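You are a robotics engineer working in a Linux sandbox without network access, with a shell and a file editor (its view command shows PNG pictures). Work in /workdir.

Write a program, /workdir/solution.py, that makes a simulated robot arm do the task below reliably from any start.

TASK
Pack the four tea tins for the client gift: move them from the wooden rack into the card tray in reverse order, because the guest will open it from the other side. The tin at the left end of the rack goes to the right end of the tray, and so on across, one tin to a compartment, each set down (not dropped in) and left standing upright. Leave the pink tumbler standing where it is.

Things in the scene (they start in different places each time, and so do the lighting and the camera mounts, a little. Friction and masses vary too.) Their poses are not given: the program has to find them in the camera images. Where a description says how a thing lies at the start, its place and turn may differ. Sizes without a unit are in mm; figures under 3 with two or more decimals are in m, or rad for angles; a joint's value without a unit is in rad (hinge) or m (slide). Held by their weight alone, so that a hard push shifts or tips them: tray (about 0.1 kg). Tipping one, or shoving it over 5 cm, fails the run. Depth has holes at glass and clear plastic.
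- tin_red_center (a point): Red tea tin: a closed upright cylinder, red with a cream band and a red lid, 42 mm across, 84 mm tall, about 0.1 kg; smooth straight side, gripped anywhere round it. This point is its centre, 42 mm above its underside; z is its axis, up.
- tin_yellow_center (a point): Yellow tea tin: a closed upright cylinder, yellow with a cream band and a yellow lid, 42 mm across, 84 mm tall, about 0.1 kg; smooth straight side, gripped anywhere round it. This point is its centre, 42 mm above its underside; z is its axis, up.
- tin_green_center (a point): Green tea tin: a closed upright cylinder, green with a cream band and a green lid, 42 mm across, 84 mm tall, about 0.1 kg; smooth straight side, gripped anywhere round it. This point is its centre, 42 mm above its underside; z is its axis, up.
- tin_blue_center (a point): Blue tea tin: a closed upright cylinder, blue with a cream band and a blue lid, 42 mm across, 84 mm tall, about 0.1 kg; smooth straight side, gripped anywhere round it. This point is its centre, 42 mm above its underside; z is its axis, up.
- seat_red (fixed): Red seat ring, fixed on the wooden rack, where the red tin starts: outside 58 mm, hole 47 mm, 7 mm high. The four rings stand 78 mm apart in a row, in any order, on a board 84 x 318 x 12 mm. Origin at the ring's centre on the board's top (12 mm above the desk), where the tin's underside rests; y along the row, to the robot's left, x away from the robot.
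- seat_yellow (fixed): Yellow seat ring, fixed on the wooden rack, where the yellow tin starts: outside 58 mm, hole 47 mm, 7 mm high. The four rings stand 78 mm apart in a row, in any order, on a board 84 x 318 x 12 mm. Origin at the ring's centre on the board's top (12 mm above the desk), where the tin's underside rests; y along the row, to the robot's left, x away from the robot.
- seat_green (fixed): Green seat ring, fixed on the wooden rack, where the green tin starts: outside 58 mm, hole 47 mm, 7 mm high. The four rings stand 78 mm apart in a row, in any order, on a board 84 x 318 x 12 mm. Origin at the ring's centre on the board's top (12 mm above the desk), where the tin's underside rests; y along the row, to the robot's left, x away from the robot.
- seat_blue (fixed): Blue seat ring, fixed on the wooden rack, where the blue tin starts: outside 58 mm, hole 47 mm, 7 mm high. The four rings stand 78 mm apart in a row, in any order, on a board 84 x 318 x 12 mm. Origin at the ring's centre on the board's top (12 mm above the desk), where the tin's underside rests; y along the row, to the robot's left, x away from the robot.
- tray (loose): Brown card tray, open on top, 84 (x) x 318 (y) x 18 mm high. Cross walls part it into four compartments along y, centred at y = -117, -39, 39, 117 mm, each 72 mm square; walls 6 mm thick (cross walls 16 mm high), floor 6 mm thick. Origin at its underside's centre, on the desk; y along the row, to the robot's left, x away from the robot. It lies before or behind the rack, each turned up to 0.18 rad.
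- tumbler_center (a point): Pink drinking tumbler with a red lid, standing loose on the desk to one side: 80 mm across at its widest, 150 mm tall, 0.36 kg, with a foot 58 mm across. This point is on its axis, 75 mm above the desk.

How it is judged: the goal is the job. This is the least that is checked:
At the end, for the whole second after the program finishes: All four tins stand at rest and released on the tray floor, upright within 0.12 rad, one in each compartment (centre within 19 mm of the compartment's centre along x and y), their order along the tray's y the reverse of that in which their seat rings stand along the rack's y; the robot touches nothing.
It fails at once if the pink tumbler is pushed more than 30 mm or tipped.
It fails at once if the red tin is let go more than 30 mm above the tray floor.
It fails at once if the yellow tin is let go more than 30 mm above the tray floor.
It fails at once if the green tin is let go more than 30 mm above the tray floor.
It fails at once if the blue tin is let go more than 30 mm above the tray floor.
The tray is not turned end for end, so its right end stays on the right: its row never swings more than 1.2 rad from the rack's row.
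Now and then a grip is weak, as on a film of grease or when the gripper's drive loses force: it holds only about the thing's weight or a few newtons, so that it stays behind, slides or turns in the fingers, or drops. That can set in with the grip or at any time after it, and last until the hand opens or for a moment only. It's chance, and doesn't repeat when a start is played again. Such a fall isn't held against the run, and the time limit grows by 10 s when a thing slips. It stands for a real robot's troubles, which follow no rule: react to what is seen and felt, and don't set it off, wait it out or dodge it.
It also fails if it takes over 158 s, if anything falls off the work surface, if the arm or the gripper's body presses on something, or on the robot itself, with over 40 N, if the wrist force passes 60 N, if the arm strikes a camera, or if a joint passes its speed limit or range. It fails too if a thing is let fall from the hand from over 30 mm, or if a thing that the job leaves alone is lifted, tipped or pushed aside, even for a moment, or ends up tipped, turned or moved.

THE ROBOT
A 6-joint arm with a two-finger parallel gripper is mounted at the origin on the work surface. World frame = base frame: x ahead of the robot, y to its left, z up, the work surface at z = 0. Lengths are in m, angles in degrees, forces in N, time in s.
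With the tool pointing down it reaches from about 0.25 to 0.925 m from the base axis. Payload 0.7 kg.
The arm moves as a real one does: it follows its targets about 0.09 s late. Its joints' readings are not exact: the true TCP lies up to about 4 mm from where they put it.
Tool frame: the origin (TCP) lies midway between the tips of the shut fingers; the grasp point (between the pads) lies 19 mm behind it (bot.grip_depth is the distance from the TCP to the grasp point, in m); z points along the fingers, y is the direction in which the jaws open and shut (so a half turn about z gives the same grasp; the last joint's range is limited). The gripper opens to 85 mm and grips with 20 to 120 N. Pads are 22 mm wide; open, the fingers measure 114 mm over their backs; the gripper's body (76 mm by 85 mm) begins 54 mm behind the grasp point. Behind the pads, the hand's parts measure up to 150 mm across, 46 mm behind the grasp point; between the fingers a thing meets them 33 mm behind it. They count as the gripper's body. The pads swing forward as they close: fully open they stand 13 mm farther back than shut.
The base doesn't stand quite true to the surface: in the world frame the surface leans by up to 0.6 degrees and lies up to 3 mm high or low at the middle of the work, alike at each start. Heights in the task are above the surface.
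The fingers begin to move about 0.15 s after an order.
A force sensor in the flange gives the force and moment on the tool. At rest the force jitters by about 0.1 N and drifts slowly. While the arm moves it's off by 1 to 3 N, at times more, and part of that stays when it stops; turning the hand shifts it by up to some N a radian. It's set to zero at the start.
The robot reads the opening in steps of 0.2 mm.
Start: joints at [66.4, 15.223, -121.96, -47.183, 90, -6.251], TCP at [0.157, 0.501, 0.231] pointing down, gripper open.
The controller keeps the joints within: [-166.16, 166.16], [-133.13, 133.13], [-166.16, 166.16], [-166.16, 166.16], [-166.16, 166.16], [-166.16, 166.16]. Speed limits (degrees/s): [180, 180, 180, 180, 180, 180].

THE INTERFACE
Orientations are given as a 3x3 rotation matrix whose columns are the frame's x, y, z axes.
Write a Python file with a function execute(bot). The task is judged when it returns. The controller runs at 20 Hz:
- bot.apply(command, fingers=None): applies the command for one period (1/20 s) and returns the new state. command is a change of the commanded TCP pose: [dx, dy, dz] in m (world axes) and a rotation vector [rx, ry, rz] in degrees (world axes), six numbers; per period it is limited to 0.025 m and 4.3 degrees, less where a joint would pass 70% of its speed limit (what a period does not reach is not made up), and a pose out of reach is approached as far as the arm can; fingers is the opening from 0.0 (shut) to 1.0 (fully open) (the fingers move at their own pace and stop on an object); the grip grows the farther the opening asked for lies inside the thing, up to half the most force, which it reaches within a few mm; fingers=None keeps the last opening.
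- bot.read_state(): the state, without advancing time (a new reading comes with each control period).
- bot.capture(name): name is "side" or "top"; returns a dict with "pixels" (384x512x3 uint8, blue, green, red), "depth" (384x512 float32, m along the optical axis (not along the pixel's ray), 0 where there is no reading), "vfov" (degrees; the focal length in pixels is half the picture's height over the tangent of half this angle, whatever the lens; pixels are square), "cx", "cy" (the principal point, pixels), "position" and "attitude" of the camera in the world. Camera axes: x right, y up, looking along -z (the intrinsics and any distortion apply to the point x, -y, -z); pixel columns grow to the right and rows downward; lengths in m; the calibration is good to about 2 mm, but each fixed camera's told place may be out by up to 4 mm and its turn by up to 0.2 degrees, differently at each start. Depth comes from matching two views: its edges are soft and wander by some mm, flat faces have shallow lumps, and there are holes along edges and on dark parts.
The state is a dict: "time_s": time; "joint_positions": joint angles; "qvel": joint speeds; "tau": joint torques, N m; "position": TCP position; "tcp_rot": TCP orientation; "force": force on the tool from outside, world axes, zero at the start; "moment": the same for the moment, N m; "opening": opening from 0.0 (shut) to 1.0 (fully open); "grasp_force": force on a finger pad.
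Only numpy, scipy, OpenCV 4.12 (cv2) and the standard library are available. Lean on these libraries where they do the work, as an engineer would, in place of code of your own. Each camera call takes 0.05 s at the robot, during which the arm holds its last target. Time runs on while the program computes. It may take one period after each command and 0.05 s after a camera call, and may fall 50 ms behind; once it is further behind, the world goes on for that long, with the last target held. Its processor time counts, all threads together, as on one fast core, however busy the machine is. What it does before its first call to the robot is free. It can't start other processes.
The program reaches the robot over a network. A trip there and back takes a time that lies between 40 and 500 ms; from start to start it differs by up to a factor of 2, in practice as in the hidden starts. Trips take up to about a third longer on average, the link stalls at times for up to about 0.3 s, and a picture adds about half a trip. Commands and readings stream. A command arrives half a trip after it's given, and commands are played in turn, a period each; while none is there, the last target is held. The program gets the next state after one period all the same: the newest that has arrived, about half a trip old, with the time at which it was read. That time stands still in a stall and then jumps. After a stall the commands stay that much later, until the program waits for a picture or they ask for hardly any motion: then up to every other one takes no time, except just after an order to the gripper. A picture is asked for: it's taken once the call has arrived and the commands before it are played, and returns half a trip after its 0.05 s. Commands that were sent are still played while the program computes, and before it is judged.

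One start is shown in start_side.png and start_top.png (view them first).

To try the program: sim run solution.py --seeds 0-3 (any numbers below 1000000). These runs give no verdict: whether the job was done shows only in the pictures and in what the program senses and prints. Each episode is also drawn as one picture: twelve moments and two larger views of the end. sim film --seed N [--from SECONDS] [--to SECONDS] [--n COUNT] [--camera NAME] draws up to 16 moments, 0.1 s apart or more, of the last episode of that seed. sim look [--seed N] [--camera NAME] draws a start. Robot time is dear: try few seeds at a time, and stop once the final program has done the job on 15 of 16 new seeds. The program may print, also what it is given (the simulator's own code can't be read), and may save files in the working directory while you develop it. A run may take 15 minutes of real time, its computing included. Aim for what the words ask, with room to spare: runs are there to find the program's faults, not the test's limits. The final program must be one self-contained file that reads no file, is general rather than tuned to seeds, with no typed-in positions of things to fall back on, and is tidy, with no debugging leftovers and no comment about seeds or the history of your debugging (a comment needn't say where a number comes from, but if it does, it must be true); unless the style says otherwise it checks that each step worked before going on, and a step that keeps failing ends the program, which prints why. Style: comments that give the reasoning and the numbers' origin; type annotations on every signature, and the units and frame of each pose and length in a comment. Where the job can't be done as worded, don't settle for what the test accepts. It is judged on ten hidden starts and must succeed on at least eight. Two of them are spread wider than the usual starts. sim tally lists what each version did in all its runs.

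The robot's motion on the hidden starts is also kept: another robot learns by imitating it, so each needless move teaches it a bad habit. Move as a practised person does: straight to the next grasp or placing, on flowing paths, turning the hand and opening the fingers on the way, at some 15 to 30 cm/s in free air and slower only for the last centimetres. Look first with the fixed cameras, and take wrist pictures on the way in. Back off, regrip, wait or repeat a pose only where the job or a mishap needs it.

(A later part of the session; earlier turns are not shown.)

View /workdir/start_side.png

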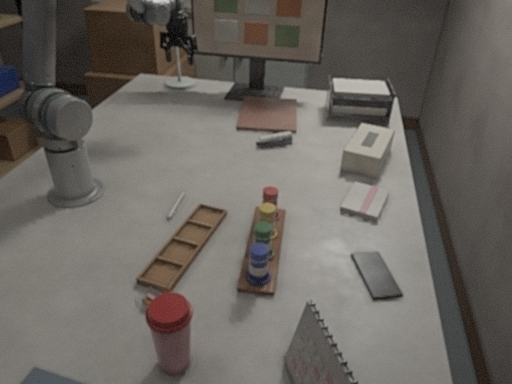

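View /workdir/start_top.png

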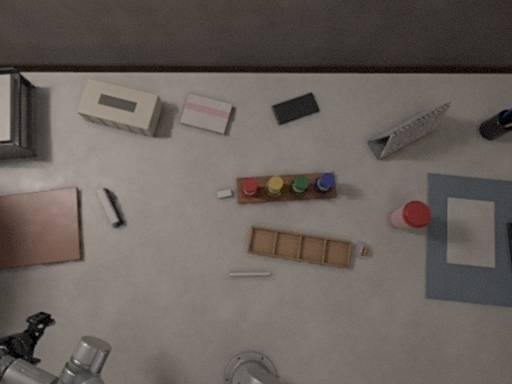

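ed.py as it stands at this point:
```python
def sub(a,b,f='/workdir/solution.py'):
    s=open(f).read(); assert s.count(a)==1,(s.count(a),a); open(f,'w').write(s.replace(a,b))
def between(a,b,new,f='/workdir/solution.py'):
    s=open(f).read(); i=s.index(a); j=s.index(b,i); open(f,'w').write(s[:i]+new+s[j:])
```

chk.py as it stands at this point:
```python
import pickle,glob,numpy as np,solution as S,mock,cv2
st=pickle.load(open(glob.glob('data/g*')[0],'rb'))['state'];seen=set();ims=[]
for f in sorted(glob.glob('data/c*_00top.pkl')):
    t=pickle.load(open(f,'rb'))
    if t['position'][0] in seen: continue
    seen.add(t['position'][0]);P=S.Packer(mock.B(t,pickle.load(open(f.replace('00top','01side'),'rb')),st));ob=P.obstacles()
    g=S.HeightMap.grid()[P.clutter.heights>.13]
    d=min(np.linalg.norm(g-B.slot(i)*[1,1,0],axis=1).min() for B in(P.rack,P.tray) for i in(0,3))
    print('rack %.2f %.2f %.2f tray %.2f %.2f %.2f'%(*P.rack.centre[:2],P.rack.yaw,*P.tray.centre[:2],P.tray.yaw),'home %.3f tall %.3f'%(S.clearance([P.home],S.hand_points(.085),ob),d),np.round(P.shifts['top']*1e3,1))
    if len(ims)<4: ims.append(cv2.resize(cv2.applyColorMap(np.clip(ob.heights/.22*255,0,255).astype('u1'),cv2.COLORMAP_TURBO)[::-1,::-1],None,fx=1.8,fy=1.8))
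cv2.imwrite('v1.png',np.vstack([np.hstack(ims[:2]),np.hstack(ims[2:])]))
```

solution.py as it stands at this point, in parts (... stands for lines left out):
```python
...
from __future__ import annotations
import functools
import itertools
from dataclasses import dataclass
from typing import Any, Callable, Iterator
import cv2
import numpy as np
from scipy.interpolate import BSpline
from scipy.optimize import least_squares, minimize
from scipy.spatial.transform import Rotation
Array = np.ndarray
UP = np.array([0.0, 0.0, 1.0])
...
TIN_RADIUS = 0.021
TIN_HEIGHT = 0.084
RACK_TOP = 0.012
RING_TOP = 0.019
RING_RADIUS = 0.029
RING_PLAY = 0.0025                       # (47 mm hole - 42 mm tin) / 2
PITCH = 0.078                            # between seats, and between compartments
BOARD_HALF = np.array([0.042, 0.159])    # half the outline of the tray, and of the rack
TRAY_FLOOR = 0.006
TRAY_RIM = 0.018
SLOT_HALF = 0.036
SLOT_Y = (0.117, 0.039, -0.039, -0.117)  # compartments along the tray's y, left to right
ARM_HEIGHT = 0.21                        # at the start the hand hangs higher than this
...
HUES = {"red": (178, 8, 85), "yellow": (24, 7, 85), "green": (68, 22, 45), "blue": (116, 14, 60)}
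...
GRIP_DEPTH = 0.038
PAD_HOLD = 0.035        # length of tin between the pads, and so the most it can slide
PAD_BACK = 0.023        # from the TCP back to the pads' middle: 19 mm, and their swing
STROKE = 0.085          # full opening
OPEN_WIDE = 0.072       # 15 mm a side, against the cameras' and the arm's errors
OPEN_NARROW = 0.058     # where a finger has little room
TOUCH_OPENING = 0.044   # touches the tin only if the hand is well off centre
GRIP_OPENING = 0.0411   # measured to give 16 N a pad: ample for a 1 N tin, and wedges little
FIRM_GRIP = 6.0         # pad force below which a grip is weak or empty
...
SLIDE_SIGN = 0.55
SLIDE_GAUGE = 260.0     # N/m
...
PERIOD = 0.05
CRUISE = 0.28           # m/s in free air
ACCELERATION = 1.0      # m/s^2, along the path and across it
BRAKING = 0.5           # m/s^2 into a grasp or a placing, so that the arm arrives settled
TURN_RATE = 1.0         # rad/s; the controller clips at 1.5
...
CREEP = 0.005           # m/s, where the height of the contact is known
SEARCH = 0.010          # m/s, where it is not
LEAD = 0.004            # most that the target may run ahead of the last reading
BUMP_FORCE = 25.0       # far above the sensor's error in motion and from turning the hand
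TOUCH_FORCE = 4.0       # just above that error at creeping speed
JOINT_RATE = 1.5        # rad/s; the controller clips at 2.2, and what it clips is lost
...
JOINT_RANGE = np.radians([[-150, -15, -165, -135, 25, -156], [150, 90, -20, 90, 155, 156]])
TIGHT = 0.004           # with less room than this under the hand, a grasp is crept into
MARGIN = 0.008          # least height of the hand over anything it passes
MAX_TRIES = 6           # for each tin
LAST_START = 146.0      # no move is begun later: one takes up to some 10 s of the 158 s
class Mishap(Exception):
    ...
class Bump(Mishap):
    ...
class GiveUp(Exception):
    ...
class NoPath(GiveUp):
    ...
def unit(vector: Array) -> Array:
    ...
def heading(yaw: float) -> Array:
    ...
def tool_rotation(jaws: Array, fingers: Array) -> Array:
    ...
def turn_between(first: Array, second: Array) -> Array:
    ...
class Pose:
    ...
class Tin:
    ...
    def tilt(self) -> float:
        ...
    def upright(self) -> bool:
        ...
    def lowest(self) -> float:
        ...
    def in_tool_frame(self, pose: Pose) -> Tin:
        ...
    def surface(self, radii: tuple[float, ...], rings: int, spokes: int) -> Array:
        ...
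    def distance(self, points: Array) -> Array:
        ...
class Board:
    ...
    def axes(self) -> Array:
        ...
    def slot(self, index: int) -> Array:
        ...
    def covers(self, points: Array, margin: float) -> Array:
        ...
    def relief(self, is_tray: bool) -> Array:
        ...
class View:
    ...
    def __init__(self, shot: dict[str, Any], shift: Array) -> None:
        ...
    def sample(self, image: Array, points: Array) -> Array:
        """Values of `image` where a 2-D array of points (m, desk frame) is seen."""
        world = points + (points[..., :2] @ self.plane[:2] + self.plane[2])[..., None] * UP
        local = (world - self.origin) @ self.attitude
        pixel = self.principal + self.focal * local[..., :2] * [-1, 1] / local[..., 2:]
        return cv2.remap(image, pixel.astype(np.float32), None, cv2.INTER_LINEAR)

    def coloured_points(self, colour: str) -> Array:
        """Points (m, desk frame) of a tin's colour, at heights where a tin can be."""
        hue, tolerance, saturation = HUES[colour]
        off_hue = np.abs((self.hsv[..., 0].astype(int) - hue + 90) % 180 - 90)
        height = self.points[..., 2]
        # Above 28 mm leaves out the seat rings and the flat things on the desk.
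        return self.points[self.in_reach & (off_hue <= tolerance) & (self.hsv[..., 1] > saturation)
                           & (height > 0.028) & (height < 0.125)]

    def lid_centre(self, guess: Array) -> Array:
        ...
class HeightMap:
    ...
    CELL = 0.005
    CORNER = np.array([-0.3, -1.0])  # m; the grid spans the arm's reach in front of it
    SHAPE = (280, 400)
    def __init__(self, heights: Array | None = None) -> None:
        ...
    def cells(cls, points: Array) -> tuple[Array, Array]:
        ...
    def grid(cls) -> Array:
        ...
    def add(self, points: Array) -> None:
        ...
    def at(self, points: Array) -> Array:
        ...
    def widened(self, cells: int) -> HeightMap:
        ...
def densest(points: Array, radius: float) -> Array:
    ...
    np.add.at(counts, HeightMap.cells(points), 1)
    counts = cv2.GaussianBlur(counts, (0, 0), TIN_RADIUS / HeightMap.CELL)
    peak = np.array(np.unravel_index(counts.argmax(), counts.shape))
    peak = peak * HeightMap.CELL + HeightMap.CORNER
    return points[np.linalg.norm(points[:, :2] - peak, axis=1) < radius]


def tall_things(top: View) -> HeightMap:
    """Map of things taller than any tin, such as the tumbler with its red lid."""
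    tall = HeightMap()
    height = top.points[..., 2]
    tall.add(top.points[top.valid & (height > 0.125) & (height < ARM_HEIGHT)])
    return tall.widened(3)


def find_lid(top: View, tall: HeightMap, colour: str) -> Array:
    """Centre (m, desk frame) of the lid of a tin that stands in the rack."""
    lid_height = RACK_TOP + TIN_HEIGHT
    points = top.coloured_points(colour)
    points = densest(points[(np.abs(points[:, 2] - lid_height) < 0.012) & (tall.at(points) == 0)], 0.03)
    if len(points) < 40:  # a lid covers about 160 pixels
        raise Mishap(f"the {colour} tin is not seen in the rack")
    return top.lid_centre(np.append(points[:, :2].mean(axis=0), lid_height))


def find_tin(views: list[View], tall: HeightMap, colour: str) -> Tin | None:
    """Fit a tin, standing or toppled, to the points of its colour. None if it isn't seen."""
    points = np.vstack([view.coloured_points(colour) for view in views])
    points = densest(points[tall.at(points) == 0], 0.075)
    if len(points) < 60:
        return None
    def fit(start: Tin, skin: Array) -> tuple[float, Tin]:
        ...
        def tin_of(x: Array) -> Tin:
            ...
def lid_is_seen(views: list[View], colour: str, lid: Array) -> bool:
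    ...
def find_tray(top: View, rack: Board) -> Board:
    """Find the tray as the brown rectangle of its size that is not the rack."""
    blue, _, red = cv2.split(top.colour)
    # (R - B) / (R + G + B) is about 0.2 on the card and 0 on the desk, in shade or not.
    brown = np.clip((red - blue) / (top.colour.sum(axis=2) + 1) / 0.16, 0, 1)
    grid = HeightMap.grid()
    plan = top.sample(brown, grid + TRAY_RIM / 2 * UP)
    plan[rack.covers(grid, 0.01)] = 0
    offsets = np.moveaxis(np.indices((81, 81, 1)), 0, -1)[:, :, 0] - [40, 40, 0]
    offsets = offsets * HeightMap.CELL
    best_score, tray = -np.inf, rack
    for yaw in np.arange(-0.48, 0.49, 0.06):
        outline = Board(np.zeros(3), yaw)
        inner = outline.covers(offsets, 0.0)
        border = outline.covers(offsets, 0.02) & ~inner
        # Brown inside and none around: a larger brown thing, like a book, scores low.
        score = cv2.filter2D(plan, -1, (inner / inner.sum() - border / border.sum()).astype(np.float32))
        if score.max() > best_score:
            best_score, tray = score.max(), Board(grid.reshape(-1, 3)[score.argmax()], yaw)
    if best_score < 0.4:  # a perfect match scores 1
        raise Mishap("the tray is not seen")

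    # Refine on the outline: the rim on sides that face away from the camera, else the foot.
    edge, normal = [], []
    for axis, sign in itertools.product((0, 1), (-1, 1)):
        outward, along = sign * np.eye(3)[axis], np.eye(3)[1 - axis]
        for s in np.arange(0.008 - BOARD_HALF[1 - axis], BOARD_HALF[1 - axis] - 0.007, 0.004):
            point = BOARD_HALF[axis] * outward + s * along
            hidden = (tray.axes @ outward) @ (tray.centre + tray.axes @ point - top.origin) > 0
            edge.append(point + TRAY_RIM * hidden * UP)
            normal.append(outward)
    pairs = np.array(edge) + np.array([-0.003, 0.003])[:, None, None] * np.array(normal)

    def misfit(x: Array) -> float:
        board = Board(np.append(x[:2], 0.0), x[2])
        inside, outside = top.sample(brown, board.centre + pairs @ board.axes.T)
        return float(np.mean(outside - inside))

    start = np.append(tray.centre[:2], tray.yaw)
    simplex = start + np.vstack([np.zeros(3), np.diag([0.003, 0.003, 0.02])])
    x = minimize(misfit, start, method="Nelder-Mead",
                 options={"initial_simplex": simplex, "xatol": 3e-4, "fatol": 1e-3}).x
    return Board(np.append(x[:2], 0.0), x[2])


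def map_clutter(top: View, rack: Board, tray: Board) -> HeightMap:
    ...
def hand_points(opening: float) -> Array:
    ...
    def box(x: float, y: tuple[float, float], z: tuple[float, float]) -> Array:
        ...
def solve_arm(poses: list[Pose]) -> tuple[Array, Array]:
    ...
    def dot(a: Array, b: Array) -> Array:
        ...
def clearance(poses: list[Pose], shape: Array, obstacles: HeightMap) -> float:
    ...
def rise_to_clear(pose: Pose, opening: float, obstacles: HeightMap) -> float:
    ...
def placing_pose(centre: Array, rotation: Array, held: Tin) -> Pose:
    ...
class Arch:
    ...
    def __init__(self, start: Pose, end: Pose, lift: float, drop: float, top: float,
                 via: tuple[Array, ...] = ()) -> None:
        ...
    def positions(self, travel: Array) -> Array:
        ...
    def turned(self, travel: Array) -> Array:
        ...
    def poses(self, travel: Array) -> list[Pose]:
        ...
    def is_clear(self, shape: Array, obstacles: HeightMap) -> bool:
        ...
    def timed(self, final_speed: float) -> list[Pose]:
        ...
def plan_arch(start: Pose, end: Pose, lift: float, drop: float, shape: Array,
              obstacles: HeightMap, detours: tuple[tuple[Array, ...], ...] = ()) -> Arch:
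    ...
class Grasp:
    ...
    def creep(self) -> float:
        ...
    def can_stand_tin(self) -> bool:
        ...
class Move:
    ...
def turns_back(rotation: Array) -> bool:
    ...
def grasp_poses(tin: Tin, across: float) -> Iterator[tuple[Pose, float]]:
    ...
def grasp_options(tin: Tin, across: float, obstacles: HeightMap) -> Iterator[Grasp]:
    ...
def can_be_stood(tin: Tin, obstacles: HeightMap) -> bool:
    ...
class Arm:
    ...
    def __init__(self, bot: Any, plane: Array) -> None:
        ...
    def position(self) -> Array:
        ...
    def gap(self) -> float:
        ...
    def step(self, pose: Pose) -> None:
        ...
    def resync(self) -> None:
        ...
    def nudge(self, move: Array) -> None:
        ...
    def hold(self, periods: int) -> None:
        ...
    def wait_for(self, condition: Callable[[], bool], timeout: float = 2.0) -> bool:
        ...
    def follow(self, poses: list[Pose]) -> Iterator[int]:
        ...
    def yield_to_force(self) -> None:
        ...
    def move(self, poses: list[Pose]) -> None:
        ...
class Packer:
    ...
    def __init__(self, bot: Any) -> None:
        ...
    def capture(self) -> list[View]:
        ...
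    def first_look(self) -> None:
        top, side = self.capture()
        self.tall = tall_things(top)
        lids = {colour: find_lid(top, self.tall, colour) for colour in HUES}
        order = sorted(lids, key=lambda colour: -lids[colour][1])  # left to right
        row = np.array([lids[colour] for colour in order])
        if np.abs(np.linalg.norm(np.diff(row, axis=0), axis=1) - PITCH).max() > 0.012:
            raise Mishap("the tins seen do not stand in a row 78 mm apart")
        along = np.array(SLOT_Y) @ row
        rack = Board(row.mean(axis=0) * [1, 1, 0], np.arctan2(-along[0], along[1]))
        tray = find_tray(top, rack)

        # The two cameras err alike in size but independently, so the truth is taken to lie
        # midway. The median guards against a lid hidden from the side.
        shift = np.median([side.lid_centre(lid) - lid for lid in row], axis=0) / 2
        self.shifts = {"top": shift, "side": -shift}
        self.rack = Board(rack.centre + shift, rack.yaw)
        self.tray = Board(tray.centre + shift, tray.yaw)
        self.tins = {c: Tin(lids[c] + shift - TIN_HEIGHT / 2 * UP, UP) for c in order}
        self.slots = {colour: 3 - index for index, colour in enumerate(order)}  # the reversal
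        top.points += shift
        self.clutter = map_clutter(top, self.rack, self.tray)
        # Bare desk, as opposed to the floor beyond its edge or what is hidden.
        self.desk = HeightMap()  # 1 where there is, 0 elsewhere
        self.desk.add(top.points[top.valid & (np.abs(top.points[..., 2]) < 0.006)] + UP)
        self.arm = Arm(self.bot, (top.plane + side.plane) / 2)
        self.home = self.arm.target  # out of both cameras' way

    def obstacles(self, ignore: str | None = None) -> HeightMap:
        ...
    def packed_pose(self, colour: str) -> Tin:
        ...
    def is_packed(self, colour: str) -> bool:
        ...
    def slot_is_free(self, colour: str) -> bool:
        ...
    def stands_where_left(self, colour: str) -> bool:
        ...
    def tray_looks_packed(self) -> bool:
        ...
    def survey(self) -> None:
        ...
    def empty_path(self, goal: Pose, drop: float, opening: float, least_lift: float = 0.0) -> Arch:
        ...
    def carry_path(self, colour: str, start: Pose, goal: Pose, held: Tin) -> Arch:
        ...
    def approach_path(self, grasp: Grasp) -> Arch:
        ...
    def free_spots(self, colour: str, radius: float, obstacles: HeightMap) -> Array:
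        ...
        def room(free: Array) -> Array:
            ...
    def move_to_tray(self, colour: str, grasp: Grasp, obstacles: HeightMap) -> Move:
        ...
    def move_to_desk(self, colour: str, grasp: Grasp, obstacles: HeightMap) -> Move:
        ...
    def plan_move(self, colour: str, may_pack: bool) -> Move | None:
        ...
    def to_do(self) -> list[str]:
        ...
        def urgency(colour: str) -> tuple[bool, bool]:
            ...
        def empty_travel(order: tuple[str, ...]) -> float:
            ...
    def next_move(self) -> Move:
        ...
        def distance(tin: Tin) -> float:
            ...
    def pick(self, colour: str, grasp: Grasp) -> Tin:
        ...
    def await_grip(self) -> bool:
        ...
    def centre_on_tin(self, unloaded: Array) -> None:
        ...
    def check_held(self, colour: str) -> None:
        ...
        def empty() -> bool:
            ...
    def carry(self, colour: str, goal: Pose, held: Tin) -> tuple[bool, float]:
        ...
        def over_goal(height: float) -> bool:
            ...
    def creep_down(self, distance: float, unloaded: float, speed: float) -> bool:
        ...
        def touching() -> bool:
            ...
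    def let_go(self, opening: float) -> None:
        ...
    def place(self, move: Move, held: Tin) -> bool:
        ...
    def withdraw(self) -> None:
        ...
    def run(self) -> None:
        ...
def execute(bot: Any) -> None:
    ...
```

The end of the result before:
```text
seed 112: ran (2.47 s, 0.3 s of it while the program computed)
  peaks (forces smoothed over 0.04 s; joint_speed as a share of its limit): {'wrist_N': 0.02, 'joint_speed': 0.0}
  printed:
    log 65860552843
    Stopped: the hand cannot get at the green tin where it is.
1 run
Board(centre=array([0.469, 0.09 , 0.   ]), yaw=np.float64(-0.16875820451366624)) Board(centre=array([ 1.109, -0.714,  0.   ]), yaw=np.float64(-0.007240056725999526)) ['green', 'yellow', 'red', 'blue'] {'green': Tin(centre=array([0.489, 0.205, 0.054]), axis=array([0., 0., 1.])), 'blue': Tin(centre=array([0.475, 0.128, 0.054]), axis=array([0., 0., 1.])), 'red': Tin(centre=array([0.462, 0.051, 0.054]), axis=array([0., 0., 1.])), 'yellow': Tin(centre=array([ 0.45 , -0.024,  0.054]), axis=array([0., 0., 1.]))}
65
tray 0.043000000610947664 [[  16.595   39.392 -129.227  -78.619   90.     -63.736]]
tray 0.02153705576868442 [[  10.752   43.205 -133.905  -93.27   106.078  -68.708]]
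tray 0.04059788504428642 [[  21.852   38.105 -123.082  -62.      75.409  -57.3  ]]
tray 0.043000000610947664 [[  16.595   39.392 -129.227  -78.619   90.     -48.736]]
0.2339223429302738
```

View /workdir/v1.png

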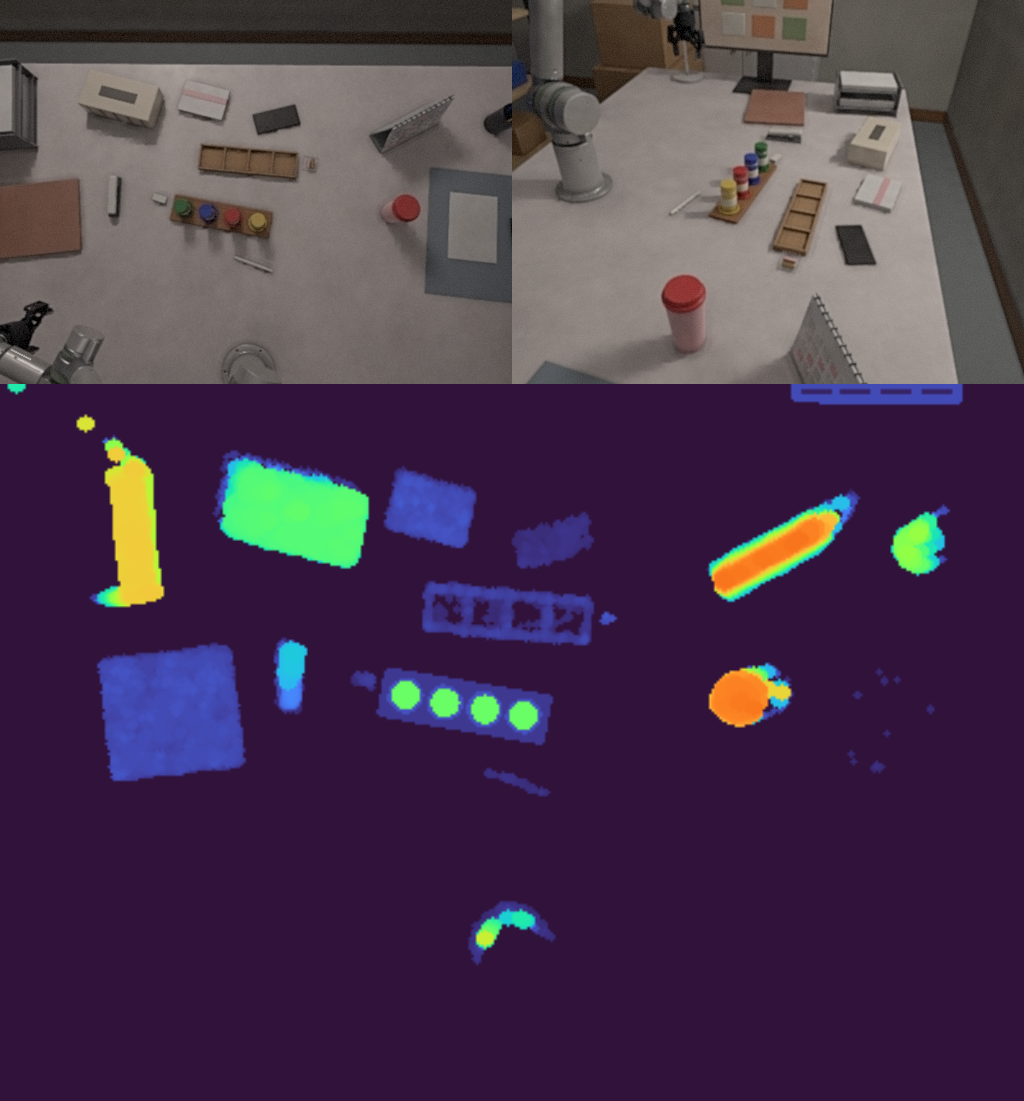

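```bash
cd /workdir; python3 - <<'E'
from ed import *
sub('''    grid = HeightMap.grid()
    plan = top.sample''','''    # Only what lies low on the desk, in reach, can be the tray; the dilation bridges depth holes.
    on_desk = top.in_reach & (np.abs(top.points[..., 2]) < 0.03)
    brown *= cv2.dilate(on_desk.astype(np.uint8), np.ones((5, 5), np.uint8))
    grid = HeightMap.grid()
    plan = top.sample''')
E
cat > marg.py <<'E'
import pickle,glob,numpy as np,mock,types,sys
src=open('/workdir/solution.py').read().replace("        if score.max() > best_score:","        SC.append(score)\n        if score.max() > best_score:")
S=types.ModuleType('x');sys.modules['x']=S;S.SC=[];exec(src,S.__dict__)
st=pickle.load(open(glob.glob('data/g*')[0],'rb'))['state'];seen=set();G=S.HeightMap.grid();rng=np.random.default_rng(0);bad=0;n=0;worst=0
for f in sorted(glob.glob('data/c*_00top.pkl')):
    t=pickle.load(open(f,'rb'));s=pickle.load(open(f.replace('00top','01side'),'rb'))
    if t['position'][0] in seen: continue
    seen.add(t['position'][0]);S.SC.clear();P=S.Packer(mock.B(t,s,st));M=np.max(S.SC,0);far=np.linalg.norm(G-P.tray.centre,axis=2)>.15
    V=S.View(t,np.zeros(3));cnt=[]
    for c,T in P.tins.items():
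        p=V.coloured_points(c);p=p[(abs(p[:,2]-.096)<.012)&(P.tall.at(p)==0)];k=np.linalg.norm((p-T.centre)[:,:2],axis=1)<.04;cnt.append((int(k.sum()),int((~k).sum())))
    print('%.2f next %.2f'%(M.max(),M[far].max()),P.tray.centre[:2].round(3),cnt)
    for g,sat in((.45,1),(1.5,1),(1,.75)):   # darker, brighter, paler; each with a tint and more noise
        def f_(c):
            x=c['pixels']*g*rng.uniform(.85,1.15,3);x=x.mean(2,keepdims=True)*(1-sat)+x*sat+rng.normal(0,2,x.shape);return dict(c,pixels=x.clip(0,255).astype('u1'))
        n+=1
        try:
            Q=S.Packer(mock.B(f_(t),f_(s),st));e=max([np.linalg.norm(Q.tins[c].centre-P.tins[c].centre) for c in P.tins]+[np.linalg.norm(Q.tray.centre-P.tray.centre)]);worst=max(worst,e)
            if e>.004: print('   off',g,sat,e)
        except S.GiveUp as e: print('   fail',g,sat,e);bad+=1
print(n,bad,worst)
E
OMP_NUM_THREADS=1 python3 marg.py
```

```text
0.78 next 0.36 [0.5 0.2] [(123, 0), (148, 0), (119, 0), (120, 0)]
0.75 next 0.40 [0.7 0.1] [(135, 0), (134, 0), (120, 0), (122, 0)]
0.69 next 0.32 [ 0.6 -0.1] [(122, 0), (126, 0), (116, 1), (125, 0)]
   fail 1 0.75 the yellow tin is not seen in the rack
0.71 next 0.33 [ 0.5 -0. ] [(134, 0), (120, 0), (117, 0), (124, 0)]
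0.52 next 0.29 [0.7 0.1] [(134, 0), (126, 0), (124, 0), (128, 0)]
   fail 1 0.75 the yellow tin is not seen in the rack
0.72 next 0.37 [ 0.5 -0.1] [(129, 0), (123, 0), (129, 0), (123, 0)]
   fail 1 0.75 the yellow tin is not seen in the rack
0.71 next 0.36 [0.4 0.1] [(123, 0), (125, 1), (120, 0), (117, 0)]
0.73 next 0.36 [0.6 0.1] [(135, 0), (124, 0), (121, 0), (131, 0)]
0.76 next 0.34 [0.6 0.1] [(121, 0), (134, 0), (122, 0), (133, 0)]
0.80 next 0.39 [0.4 0.2] [(138, 0), (120, 3), (131, 0), (123, 0)]
0.68 next 0.33 [0.4 0.2] [(117, 0), (122, 0), (118, 0), (133, 0)]
   fail 1 0.75 the yellow tin is not seen in the rack
0.77 next 0.37 [0.4 0.2] [(119, 4), (126, 0), (120, 0), (134, 0)]
0.78 next 0.37 [0.5 0. ] [(131, 0), (127, 0), (124, 0), (120, 0)]
0.59 next 0.36 [ 0.7 -0.1] [(111, 0), (115, 0), (122, 0), (116, 0)]
   fail 1 0.75 the yellow tin is not seen in the rack
0.76 next 0.42 [0.7 0. ] [(135, 0), (120, 1), (122, 0), (115, 0)]
0.81 next 0.39 [0.5 0. ] [(115, 0), (119, 0), (124, 0), (135, 0)]
0.71 next 0.37 [0.6 0. ] [(135, 0), (126, 0), (123, 1), (124, 0)]
0.72 next 0.39 [ 0.5 -0. ] [(125, 1), (118, 0), (126, 0), (118, 0)]
0.81 next 0.36 [ 0.7 -0.1] [(122, 0), (110, 0), (130, 0), (122, 0)]
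0.74 next 0.42 [0.7 0. ] [(119, 0), (131, 0), (121, 0), (136, 0)]
   off 0.45 1 0.004518249495704611
0.68 next 0.38 [0.7 0.1] [(132, 0), (120, 0), (129, 0), (119, 0)]
0.69 next 0.40 [ 0.6 -0.1] [(129, 0), (119, 0), (141, 0), (124, 0)]
0.80 next 0.36 [ 0.7 -0.1] [(132, 1), (125, 0), (135, 0), (125, 0)]
0.77 next 0.40 [0.5 0. ] [(124, 0), (128, 0), (146, 0), (120, 0)]
72 5 0.004518249495704611
```

```bash
cd /workdir; python3 - <<'E'
from ed import *
sub('''    brown = np.clip((red - blue) / (top.colour.sum(axis=2) + 1) / 0.16, 0, 1)
''','''    brown = np.clip((red - blue) / (top.colour.sum(axis=2) + 1) / 0.2, 0, 1)
''')
sub('''    plan = top.sample(brown, grid + TRAY_RIM / 2 * UP)
''','''    # For the search, card that glare has bleached to half its colour still counts in full.
    plan = np.clip((top.sample(brown, grid + TRAY_RIM / 2 * UP) - 0.1) / 0.4, 0, 1)
''')
sub('''    def coloured_points(self, colour: str) -> Array:
        """Points (m, desk frame) of a tin's colour, at heights where a tin can be."""
''','''    def coloured_points(self, colour: str, paleness: float = 1.0) -> Array:
        """Points (m, desk frame) of a tin's colour, at heights where a tin can be.

        `paleness` scales the least saturation that counts.
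        """
''')
sub("(self.hsv[..., 1] > saturation)","(self.hsv[..., 1] > saturation * paleness)")
between('def tall_things','def find_lid','''def bulky_things(top: View) -> HeightMap:
    """Map of things too tall or too wide to be tins, such as the tumbler with its red lid."""
    height = top.points[..., 2]
    raised = (cv2.medianBlur(height.astype(np.float32), 5) > 0.06).astype(np.uint8)
    disc = cv2.getStructuringElement(cv2.MORPH_ELLIPSE, (27, 27))  # pixels: nearly two lids across
    wide = cv2.dilate(cv2.morphologyEx(raised, cv2.MORPH_OPEN, disc), np.ones((9, 9), np.uint8)) > 0
    bulky = HeightMap()
    bulky.add(top.points[top.valid & (height < ARM_HEIGHT) & ((height > 0.125) | (wide & (height > 0.06)))])
    return bulky.widened(3)


''')
sub('''    points = top.coloured_points(colour)
    points = densest(points[(np.abs(points[:, 2] - lid_height) < 0.012) & (tall.at(points) == 0)], 0.03)
''','''    # Little else is at this height, so a lid that glare has bleached may count too.
    points = top.coloured_points(colour, paleness=0.6)
    points = points[(np.abs(points[:, 2] - lid_height) < 0.012) & (tall.at(points) == 0)]
    points = densest(points, 0.03)
''')
s=open('solution.py').read()
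s=s.replace('tall_things(','bulky_things(').replace('self.tall','self.bulky').replace('tall: HeightMap','bulky: HeightMap').replace('tall.at(','bulky.at(')
open('solution.py','w').write(s)
m=open('marg.py').read().replace('P.tall','P.bulky').replace('V.coloured_points(c)','V.coloured_points(c,.6)').replace('(1,.75)','(1,.65)');open('marg.py','w').write(m)
E
grep -n "tall" solution.py; OMP_NUM_THREADS=1 python3 marg.py; OMP_NUM_THREADS=1 python3 mock.py | grep cpu; awk 'length>110' solution.py
```

```text
322:    """Map of things too tall or too wide to be tins, such as the tumbler with its red lid."""
450:    """Map the things that the job leaves alone, with extra room around what is tall."""
460:    tall = HeightMap((clutter.heights + 0.015) * (clutter.heights > 0.04)).widened(2)
461:    return HeightMap(np.maximum(clutter.heights, tall.heights))
657:        # Leaning the hand along the row gains 25 mm of room from a tall thing at its end.
751:        The readings' clock stands still while the link stalls, so a stall is not a timeout.
0.87 next 0.46 [0.5 0.2] [(123, 0), (148, 0), (119, 0), (122, 0)]
0.83 next 0.55 [0.7 0.1] [(135, 0), (140, 0), (128, 0), (122, 0)]
0.89 next 0.47 [ 0.6 -0.1] [(122, 0), (128, 0), (116, 0), (131, 0)]
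0.86 next 0.48 [ 0.5 -0. ] [(135, 0), (122, 0), (117, 0), (124, 0)]
0.85 next 0.43 [0.7 0.1] [(134, 0), (131, 0), (127, 0), (128, 0)]
0.89 next 0.51 [ 0.5 -0.1] [(129, 0), (129, 0), (129, 0), (123, 0)]
0.89 next 0.47 [0.5 0.1] [(127, 0), (125, 0), (122, 0), (117, 0)]
0.86 next 0.50 [0.6 0.1] [(135, 0), (124, 0), (121, 0), (132, 0)]
0.85 next 0.43 [0.6 0.1] [(121, 0), (134, 0), (123, 0), (133, 0)]
0.86 next 0.50 [0.4 0.2] [(138, 0), (120, 0), (132, 0), (124, 0)]
0.91 next 0.41 [0.4 0.2] [(124, 0), (123, 0), (122, 0), (137, 0)]
0.85 next 0.46 [0.4 0.2] [(119, 0), (126, 0), (120, 0), (134, 0)]
   off 1 0.65 0.006115372211407095
0.87 next 0.41 [0.5 0. ] [(133, 0), (127, 0), (124, 0), (120, 0)]
0.86 next 0.52 [ 0.7 -0.1] [(111, 0), (115, 0), (122, 0), (116, 0)]
0.88 next 0.51 [0.7 0. ] [(135, 0), (120, 0), (122, 0), (117, 0)]
0.87 next 0.52 [0.5 0. ] [(115, 1), (119, 0), (132, 0), (136, 0)]
0.84 next 0.49 [0.6 0. ] [(135, 0), (126, 0), (123, 0), (124, 0)]
0.89 next 0.55 [ 0.5 -0. ] [(126, 0), (118, 0), (126, 0), (118, 0)]
0.87 next 0.47 [ 0.7 -0.1] [(122, 0), (110, 0), (130, 0), (122, 0)]
0.87 next 0.54 [0.7 0. ] [(119, 0), (131, 0), (123, 0), (140, 0)]
0.87 next 0.47 [0.7 0.1] [(132, 0), (124, 0), (130, 0), (125, 0)]
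0.84 next 0.54 [ 0.6 -0.1] [(130, 0), (119, 0), (141, 0), (124, 0)]
0.86 next 0.46 [ 0.7 -0.1] [(134, 0), (126, 0), (137, 0), (125, 0)]
0.91 next 0.52 [0.5 0. ] [(128, 0), (128, 0), (146, 0), (120, 0)]
72 0 0.006115372211407095
cpu [  6.9   7.5  23.7  25.6  26.5 392.2] vmax 28.02070790627515
cpu [  7.4   8.7  23.3  23.3  26.9 381.6] vmax 28.006311479678978
cpu [  4.5   6.   18.2  20.4  20.8 337.1] vmax 28.05873817695202
cpu [  6.5   7.3  22.7  25.4  25.4 354.6] vmax 28.054783970561687
```

```bash
cd /workdir; python3 - <<'E'
from ed import *
sub("best_score < 0.4:","best_score < 0.5:")
import pickle,glob,numpy as np,mock
src=open('/workdir/solution.py').read().replace("    if best_score < 0.5:","    SC.append(round(float(best_score),2))\n    if best_score < 0.5:")
import types,sys;S=types.ModuleType('x');sys.modules['x']=S;S.SC=[];exec(src,S.__dict__)
st=pickle.load(open(glob.glob('data/g*')[0],'rb'))['state']
for i in('66431989874','16655668348','16570446021','93568937949','44596894816','44326695671'):
    L=[pickle.load(open(f,'rb')) for f in sorted(glob.glob(f'data/c{i}*'))];P=S.Packer(mock.B(L[0],L[1],st));o=[]
    for t,s in zip(L[2::2],L[3::2]):
        V=[S.View(t,P.shifts['top']),S.View(s,P.shifts['side'])];v=V[0]
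        if (v.valid&(v.points[...,2]>.3)&(v.points[...,1]<.25)&(v.points[...,0]>.25)).sum()>50: continue
        e=round(1e3*np.linalg.norm(S.find_tray(v,P.rack).centre-P.tray.centre));o.append((S.SC[-1],e,sum(S.find_tin(V,P.bulky,c) is not None for c in P.tins)))
    print(o)
E
md5sum solution.py; sim run solution.py --seeds 112 | grep -v 'printed\|drawn';  sim run solution.py --seeds 200-207 | grep -v 'printed\|drawn'
```

```text
[(0.63, 2, 4)]
[(0.82, 1, 4), (0.83, 0, 4), (0.8, 1, 4), (0.81, 1, 4), (0.73, 2, 4), (0.74, 2, 4)]
[(0.68, 2, 4), (0.68, 1, 4), (0.73, 2, 4), (0.73, 2, 4)]
[(0.87, 0, 4), (0.87, 0, 4), (0.8, 0, 4), (0.8, 0, 4), (0.7, 1, 4), (0.7, 1, 4)]
[(0.74, 0, 4), (0.74, 0, 4), (0.78, 0, 4), (0.78, 0, 4)]
[(0.88, 1, 4), (0.87, 1, 4), (0.75, 4, 4), (0.75, 5, 4), (0.76, 7, 4), (0.75, 8, 4), (0.76, 4, 4), (0.76, 8, 4)]
944770397f96b0b2a3bc581fcc257a85  solution.py
seed 112: ran (27.52 s, 0.18 s of it while the program computed)
  peaks (forces smoothed over 0.04 s; joint_speed as a share of its limit): {'wrist_N': 15.59, 'joint_speed': 0.26}
    Done: all four tins are seen upright in their compartments.
1 run
seed 200: ran (28.32 s, 0.21 s of it while the program computed)
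  peaks (forces smoothed over 0.04 s; joint_speed as a share of its limit): {'wrist_N': 14.82, 'joint_speed': 0.27}
    Done: all four tins are seen upright in their compartments.
seed 201: ran (28.36 s, 0.19 s of it while the program computed)
  peaks (forces smoothed over 0.04 s; joint_speed as a share of its limit): {'wrist_N': 13.95, 'joint_speed': 0.28}
    Done: all four tins are seen upright in their compartments.
seed 202: ran (29.34 s, 0.26 s of it while the program computed)
  peaks (forces smoothed over 0.04 s; joint_speed as a share of its limit): {'wrist_N': 14.41, 'joint_speed': 0.28}
    Done: all four tins are seen upright in their compartments.
seed 203: ran (32.65 s, 0.38 s of it while the program computed)
  peaks (forces smoothed over 0.04 s; joint_speed as a share of its limit): {'wrist_N': 15.85, 'joint_speed': 0.38}
    The green tin may have slid in the fingers; feeling for the floor.
    Done: all four tins are seen upright in their compartments.
seed 204: ran (29.12 s, 0.24 s of it while the program computed)
  peaks (forces smoothed over 0.04 s; joint_speed as a share of its limit): {'wrist_N': 12.16, 'joint_speed': 0.38}
    Done: all four tins are seen upright in their compartments.
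seed 205: ran (29.12 s, 0.25 s of it while the program computed)
  peaks (forces smoothed over 0.04 s; joint_speed as a share of its limit): {'wrist_N': 16.28, 'joint_speed': 0.26}
    Done: all four tins are seen upright in their compartments.
seed 206: ran (26.65 s, 0.17 s of it while the program computed)
  peaks (forces smoothed over 0.04 s; joint_speed as a share of its limit): {'wrist_N': 10.28, 'joint_speed': 0.28}
    Done: all four tins are seen upright in their compartments.
seed 207: ran (26.85 s, 0.23 s of it while the program computed)
  peaks (forces smoothed over 0.04 s; joint_speed as a share of its limit): {'wrist_N': 11.41, 'joint_speed': 0.27}
    Done: all four tins are seen upright in their compartments.
8 run
```

```bash
cd /workdir; sim run solution.py --seeds 208-215 | grep -v 'printed\|drawn'; sim tally | tail -2; md5sum solution.py; python3 - <<'E'
import glob,cv2,numpy as np
t=[]
for s in range(200,216):
    im=cv2.imread(glob.glob(f'pics/film_*_{s}.png')[0])[675:]
    a=cv2.resize(np.hstack([im[120:320,150:450],im[130:330,760:1010]]),None,fx=1.3,fy=1.3,interpolation=cv2.INTER_CUBIC)
    a=cv2.convertScaleAbs(a,alpha=1.3);cv2.putText(a,str(s),(4,18),0,.6,(0,255,255),2);t.append(a)
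for k in(0,1): cv2.imwrite(f'v{k+1}.png',np.vstack([np.hstack(t[i:i+2]) for i in range(8*k,8*k+8,2)]))
E
```

View /workdir/v1.png

View /workdir/v2.png

```text
seed 208: ran (26.95 s, 0.22 s of it while the program computed)
  peaks (forces smoothed over 0.04 s; joint_speed as a share of its limit): {'wrist_N': 11.09, 'joint_speed': 0.27}
    Done: all four tins are seen upright in their compartments.
seed 209: ran (27.12 s, 0.27 s of it while the program computed)
  peaks (forces smoothed over 0.04 s; joint_speed as a share of its limit): {'wrist_N': 19.78, 'joint_speed': 0.34}
    Done: all four tins are seen upright in their compartments.
seed 210: ran (25.73 s, 0.38 s of it while the program computed)
  peaks (forces smoothed over 0.04 s; joint_speed as a share of its limit): {'wrist_N': 13.6, 'joint_speed': 0.29}
    Done: all four tins are seen upright in their compartments.
seed 211: ran (26.87 s, 0.25 s of it while the program computed)
  peaks (forces smoothed over 0.04 s; joint_speed as a share of its limit): {'wrist_N': 11.92, 'joint_speed': 0.3}
    Done: all four tins are seen upright in their compartments.
seed 212: ran (27.49 s, 0.24 s of it while the program computed)
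  peaks (forces smoothed over 0.04 s; joint_speed as a share of its limit): {'wrist_N': 21.0, 'joint_speed': 0.32}
    Done: all four tins are seen upright in their compartments.
seed 213: ran (26.12 s, 0.29 s of it while the program computed)
  peaks (forces smoothed over 0.04 s; joint_speed as a share of its limit): {'wrist_N': 23.39, 'joint_speed': 0.36}
    Done: all four tins are seen upright in their compartments.
seed 214: ran (28.87 s, 0.18 s of it while the program computed)
  peaks (forces smoothed over 0.04 s; joint_speed as a share of its limit): {'wrist_N': 16.47, 'joint_speed': 0.32}
    Done: all four tins are seen upright in their compartments.
seed 215: ran (26.42 s, 0.22 s of it while the program computed)
  peaks (forces smoothed over 0.04 s; joint_speed as a share of its limit): {'wrist_N': 10.87, 'joint_speed': 0.32}
    Done: all four tins are seen upright in their compartments.
8 run
version 14, solution.py: 16 runs, on seeds 100-115; peak wrist force 28 N, highest fall 0 mm, largest shift of a thing to be left alone 0 mm
version 15, solution.py as it stands: 17 runs, on seeds 112,200-215; peak wrist force 23 N, highest fall 0 mm, largest shift of a thing to be left alone 0 mm
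944770397f96b0b2a3bc581fcc257a85  solution.py
```

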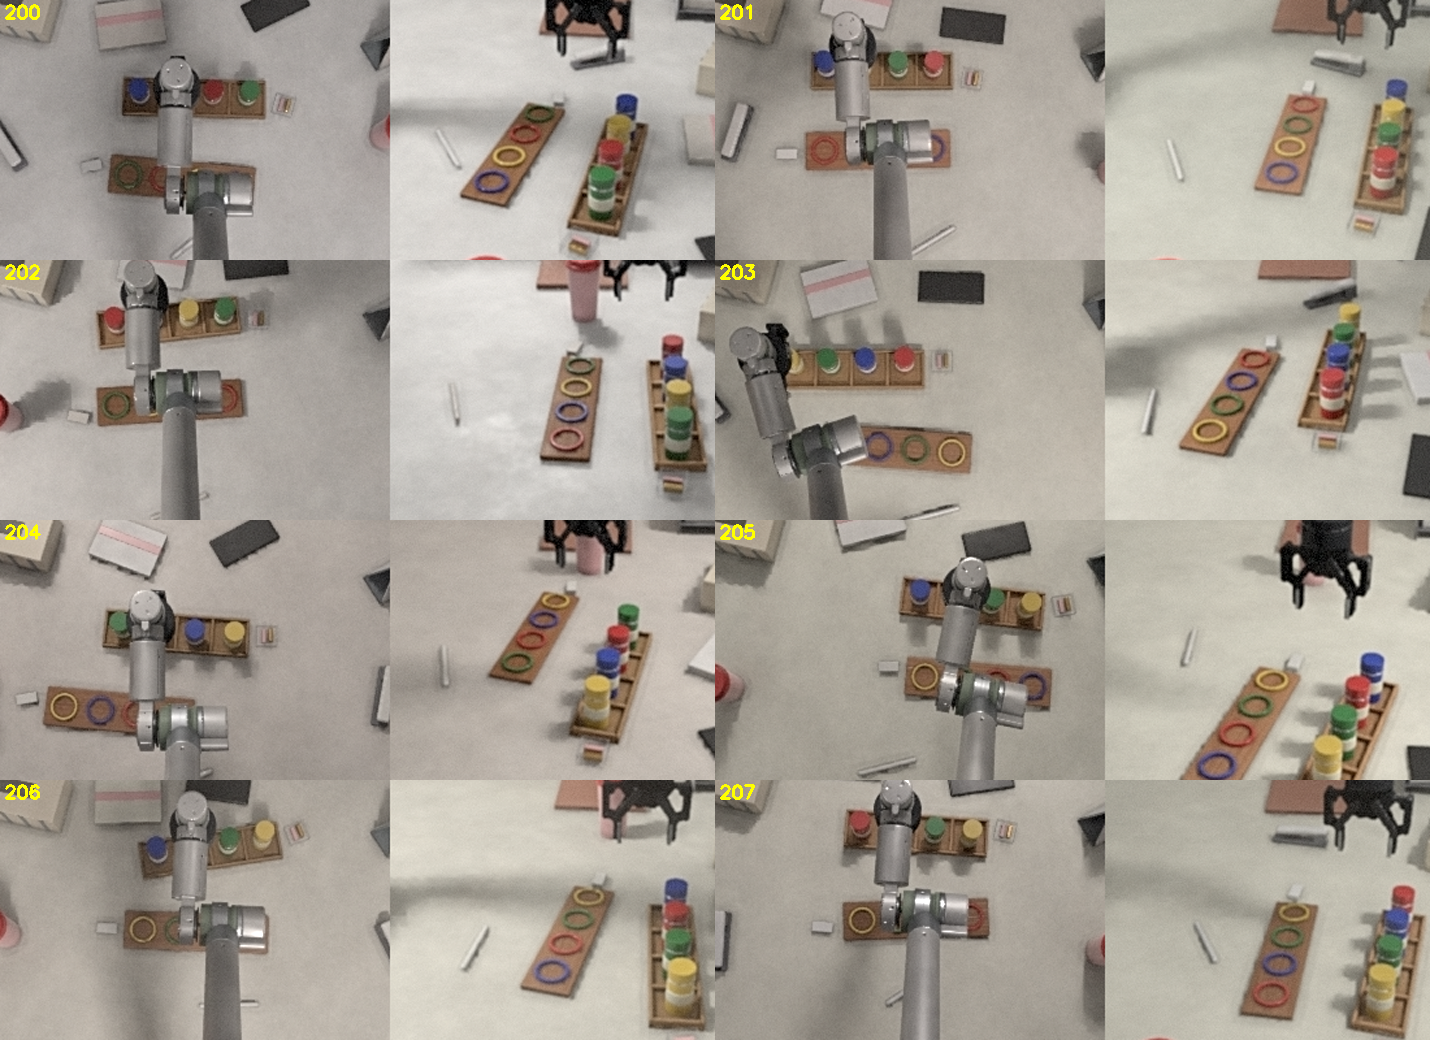

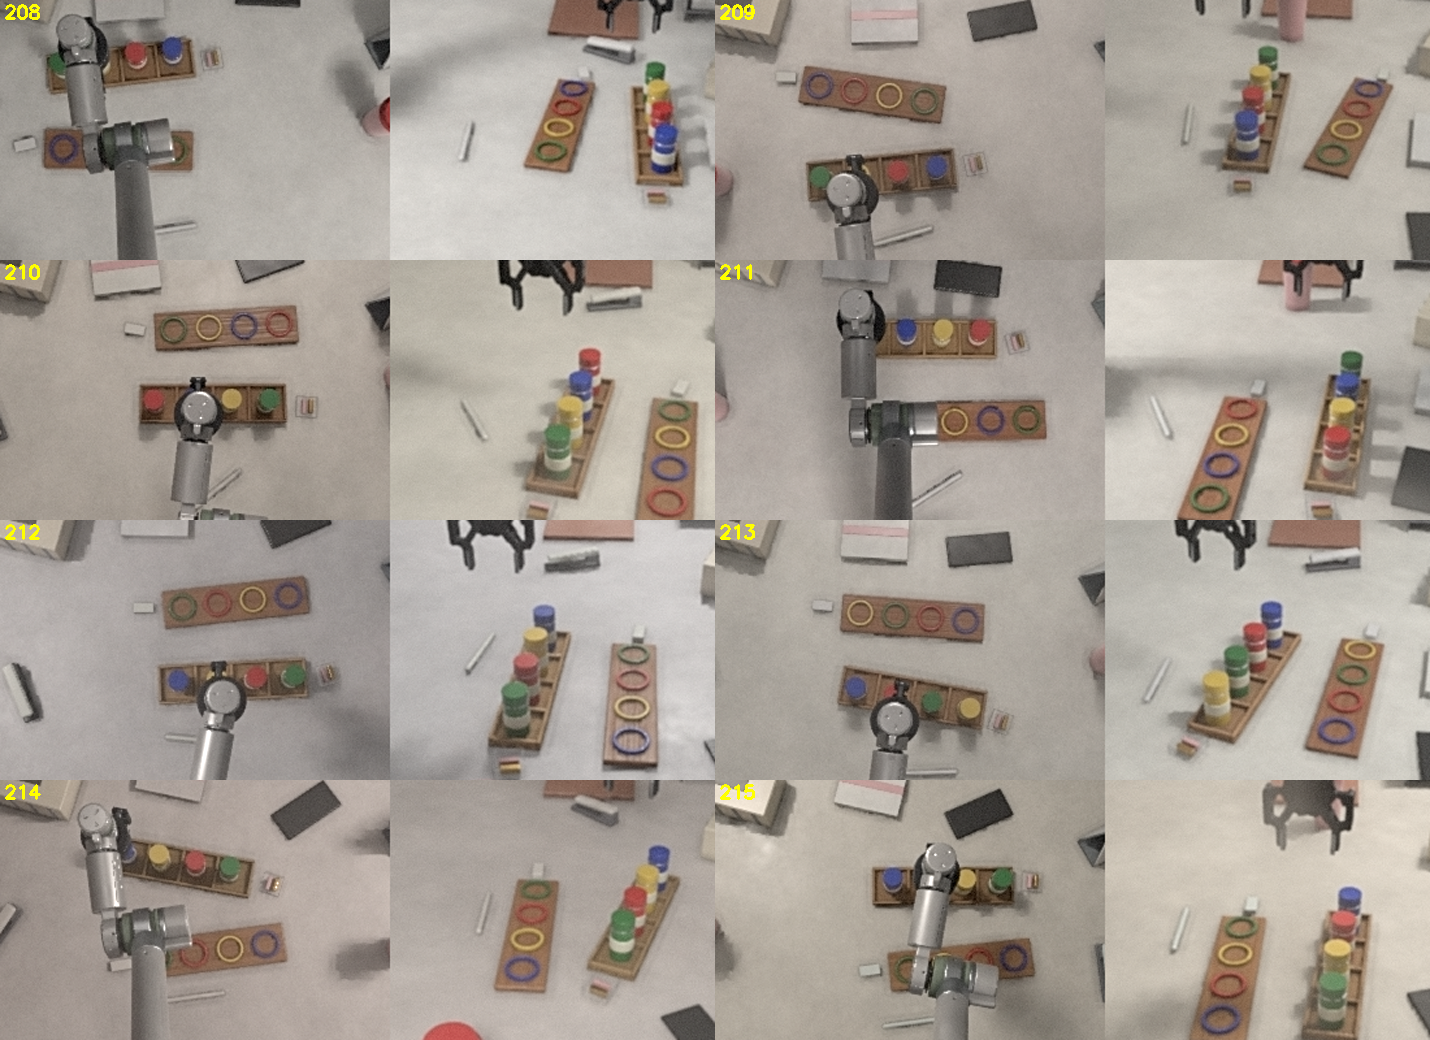

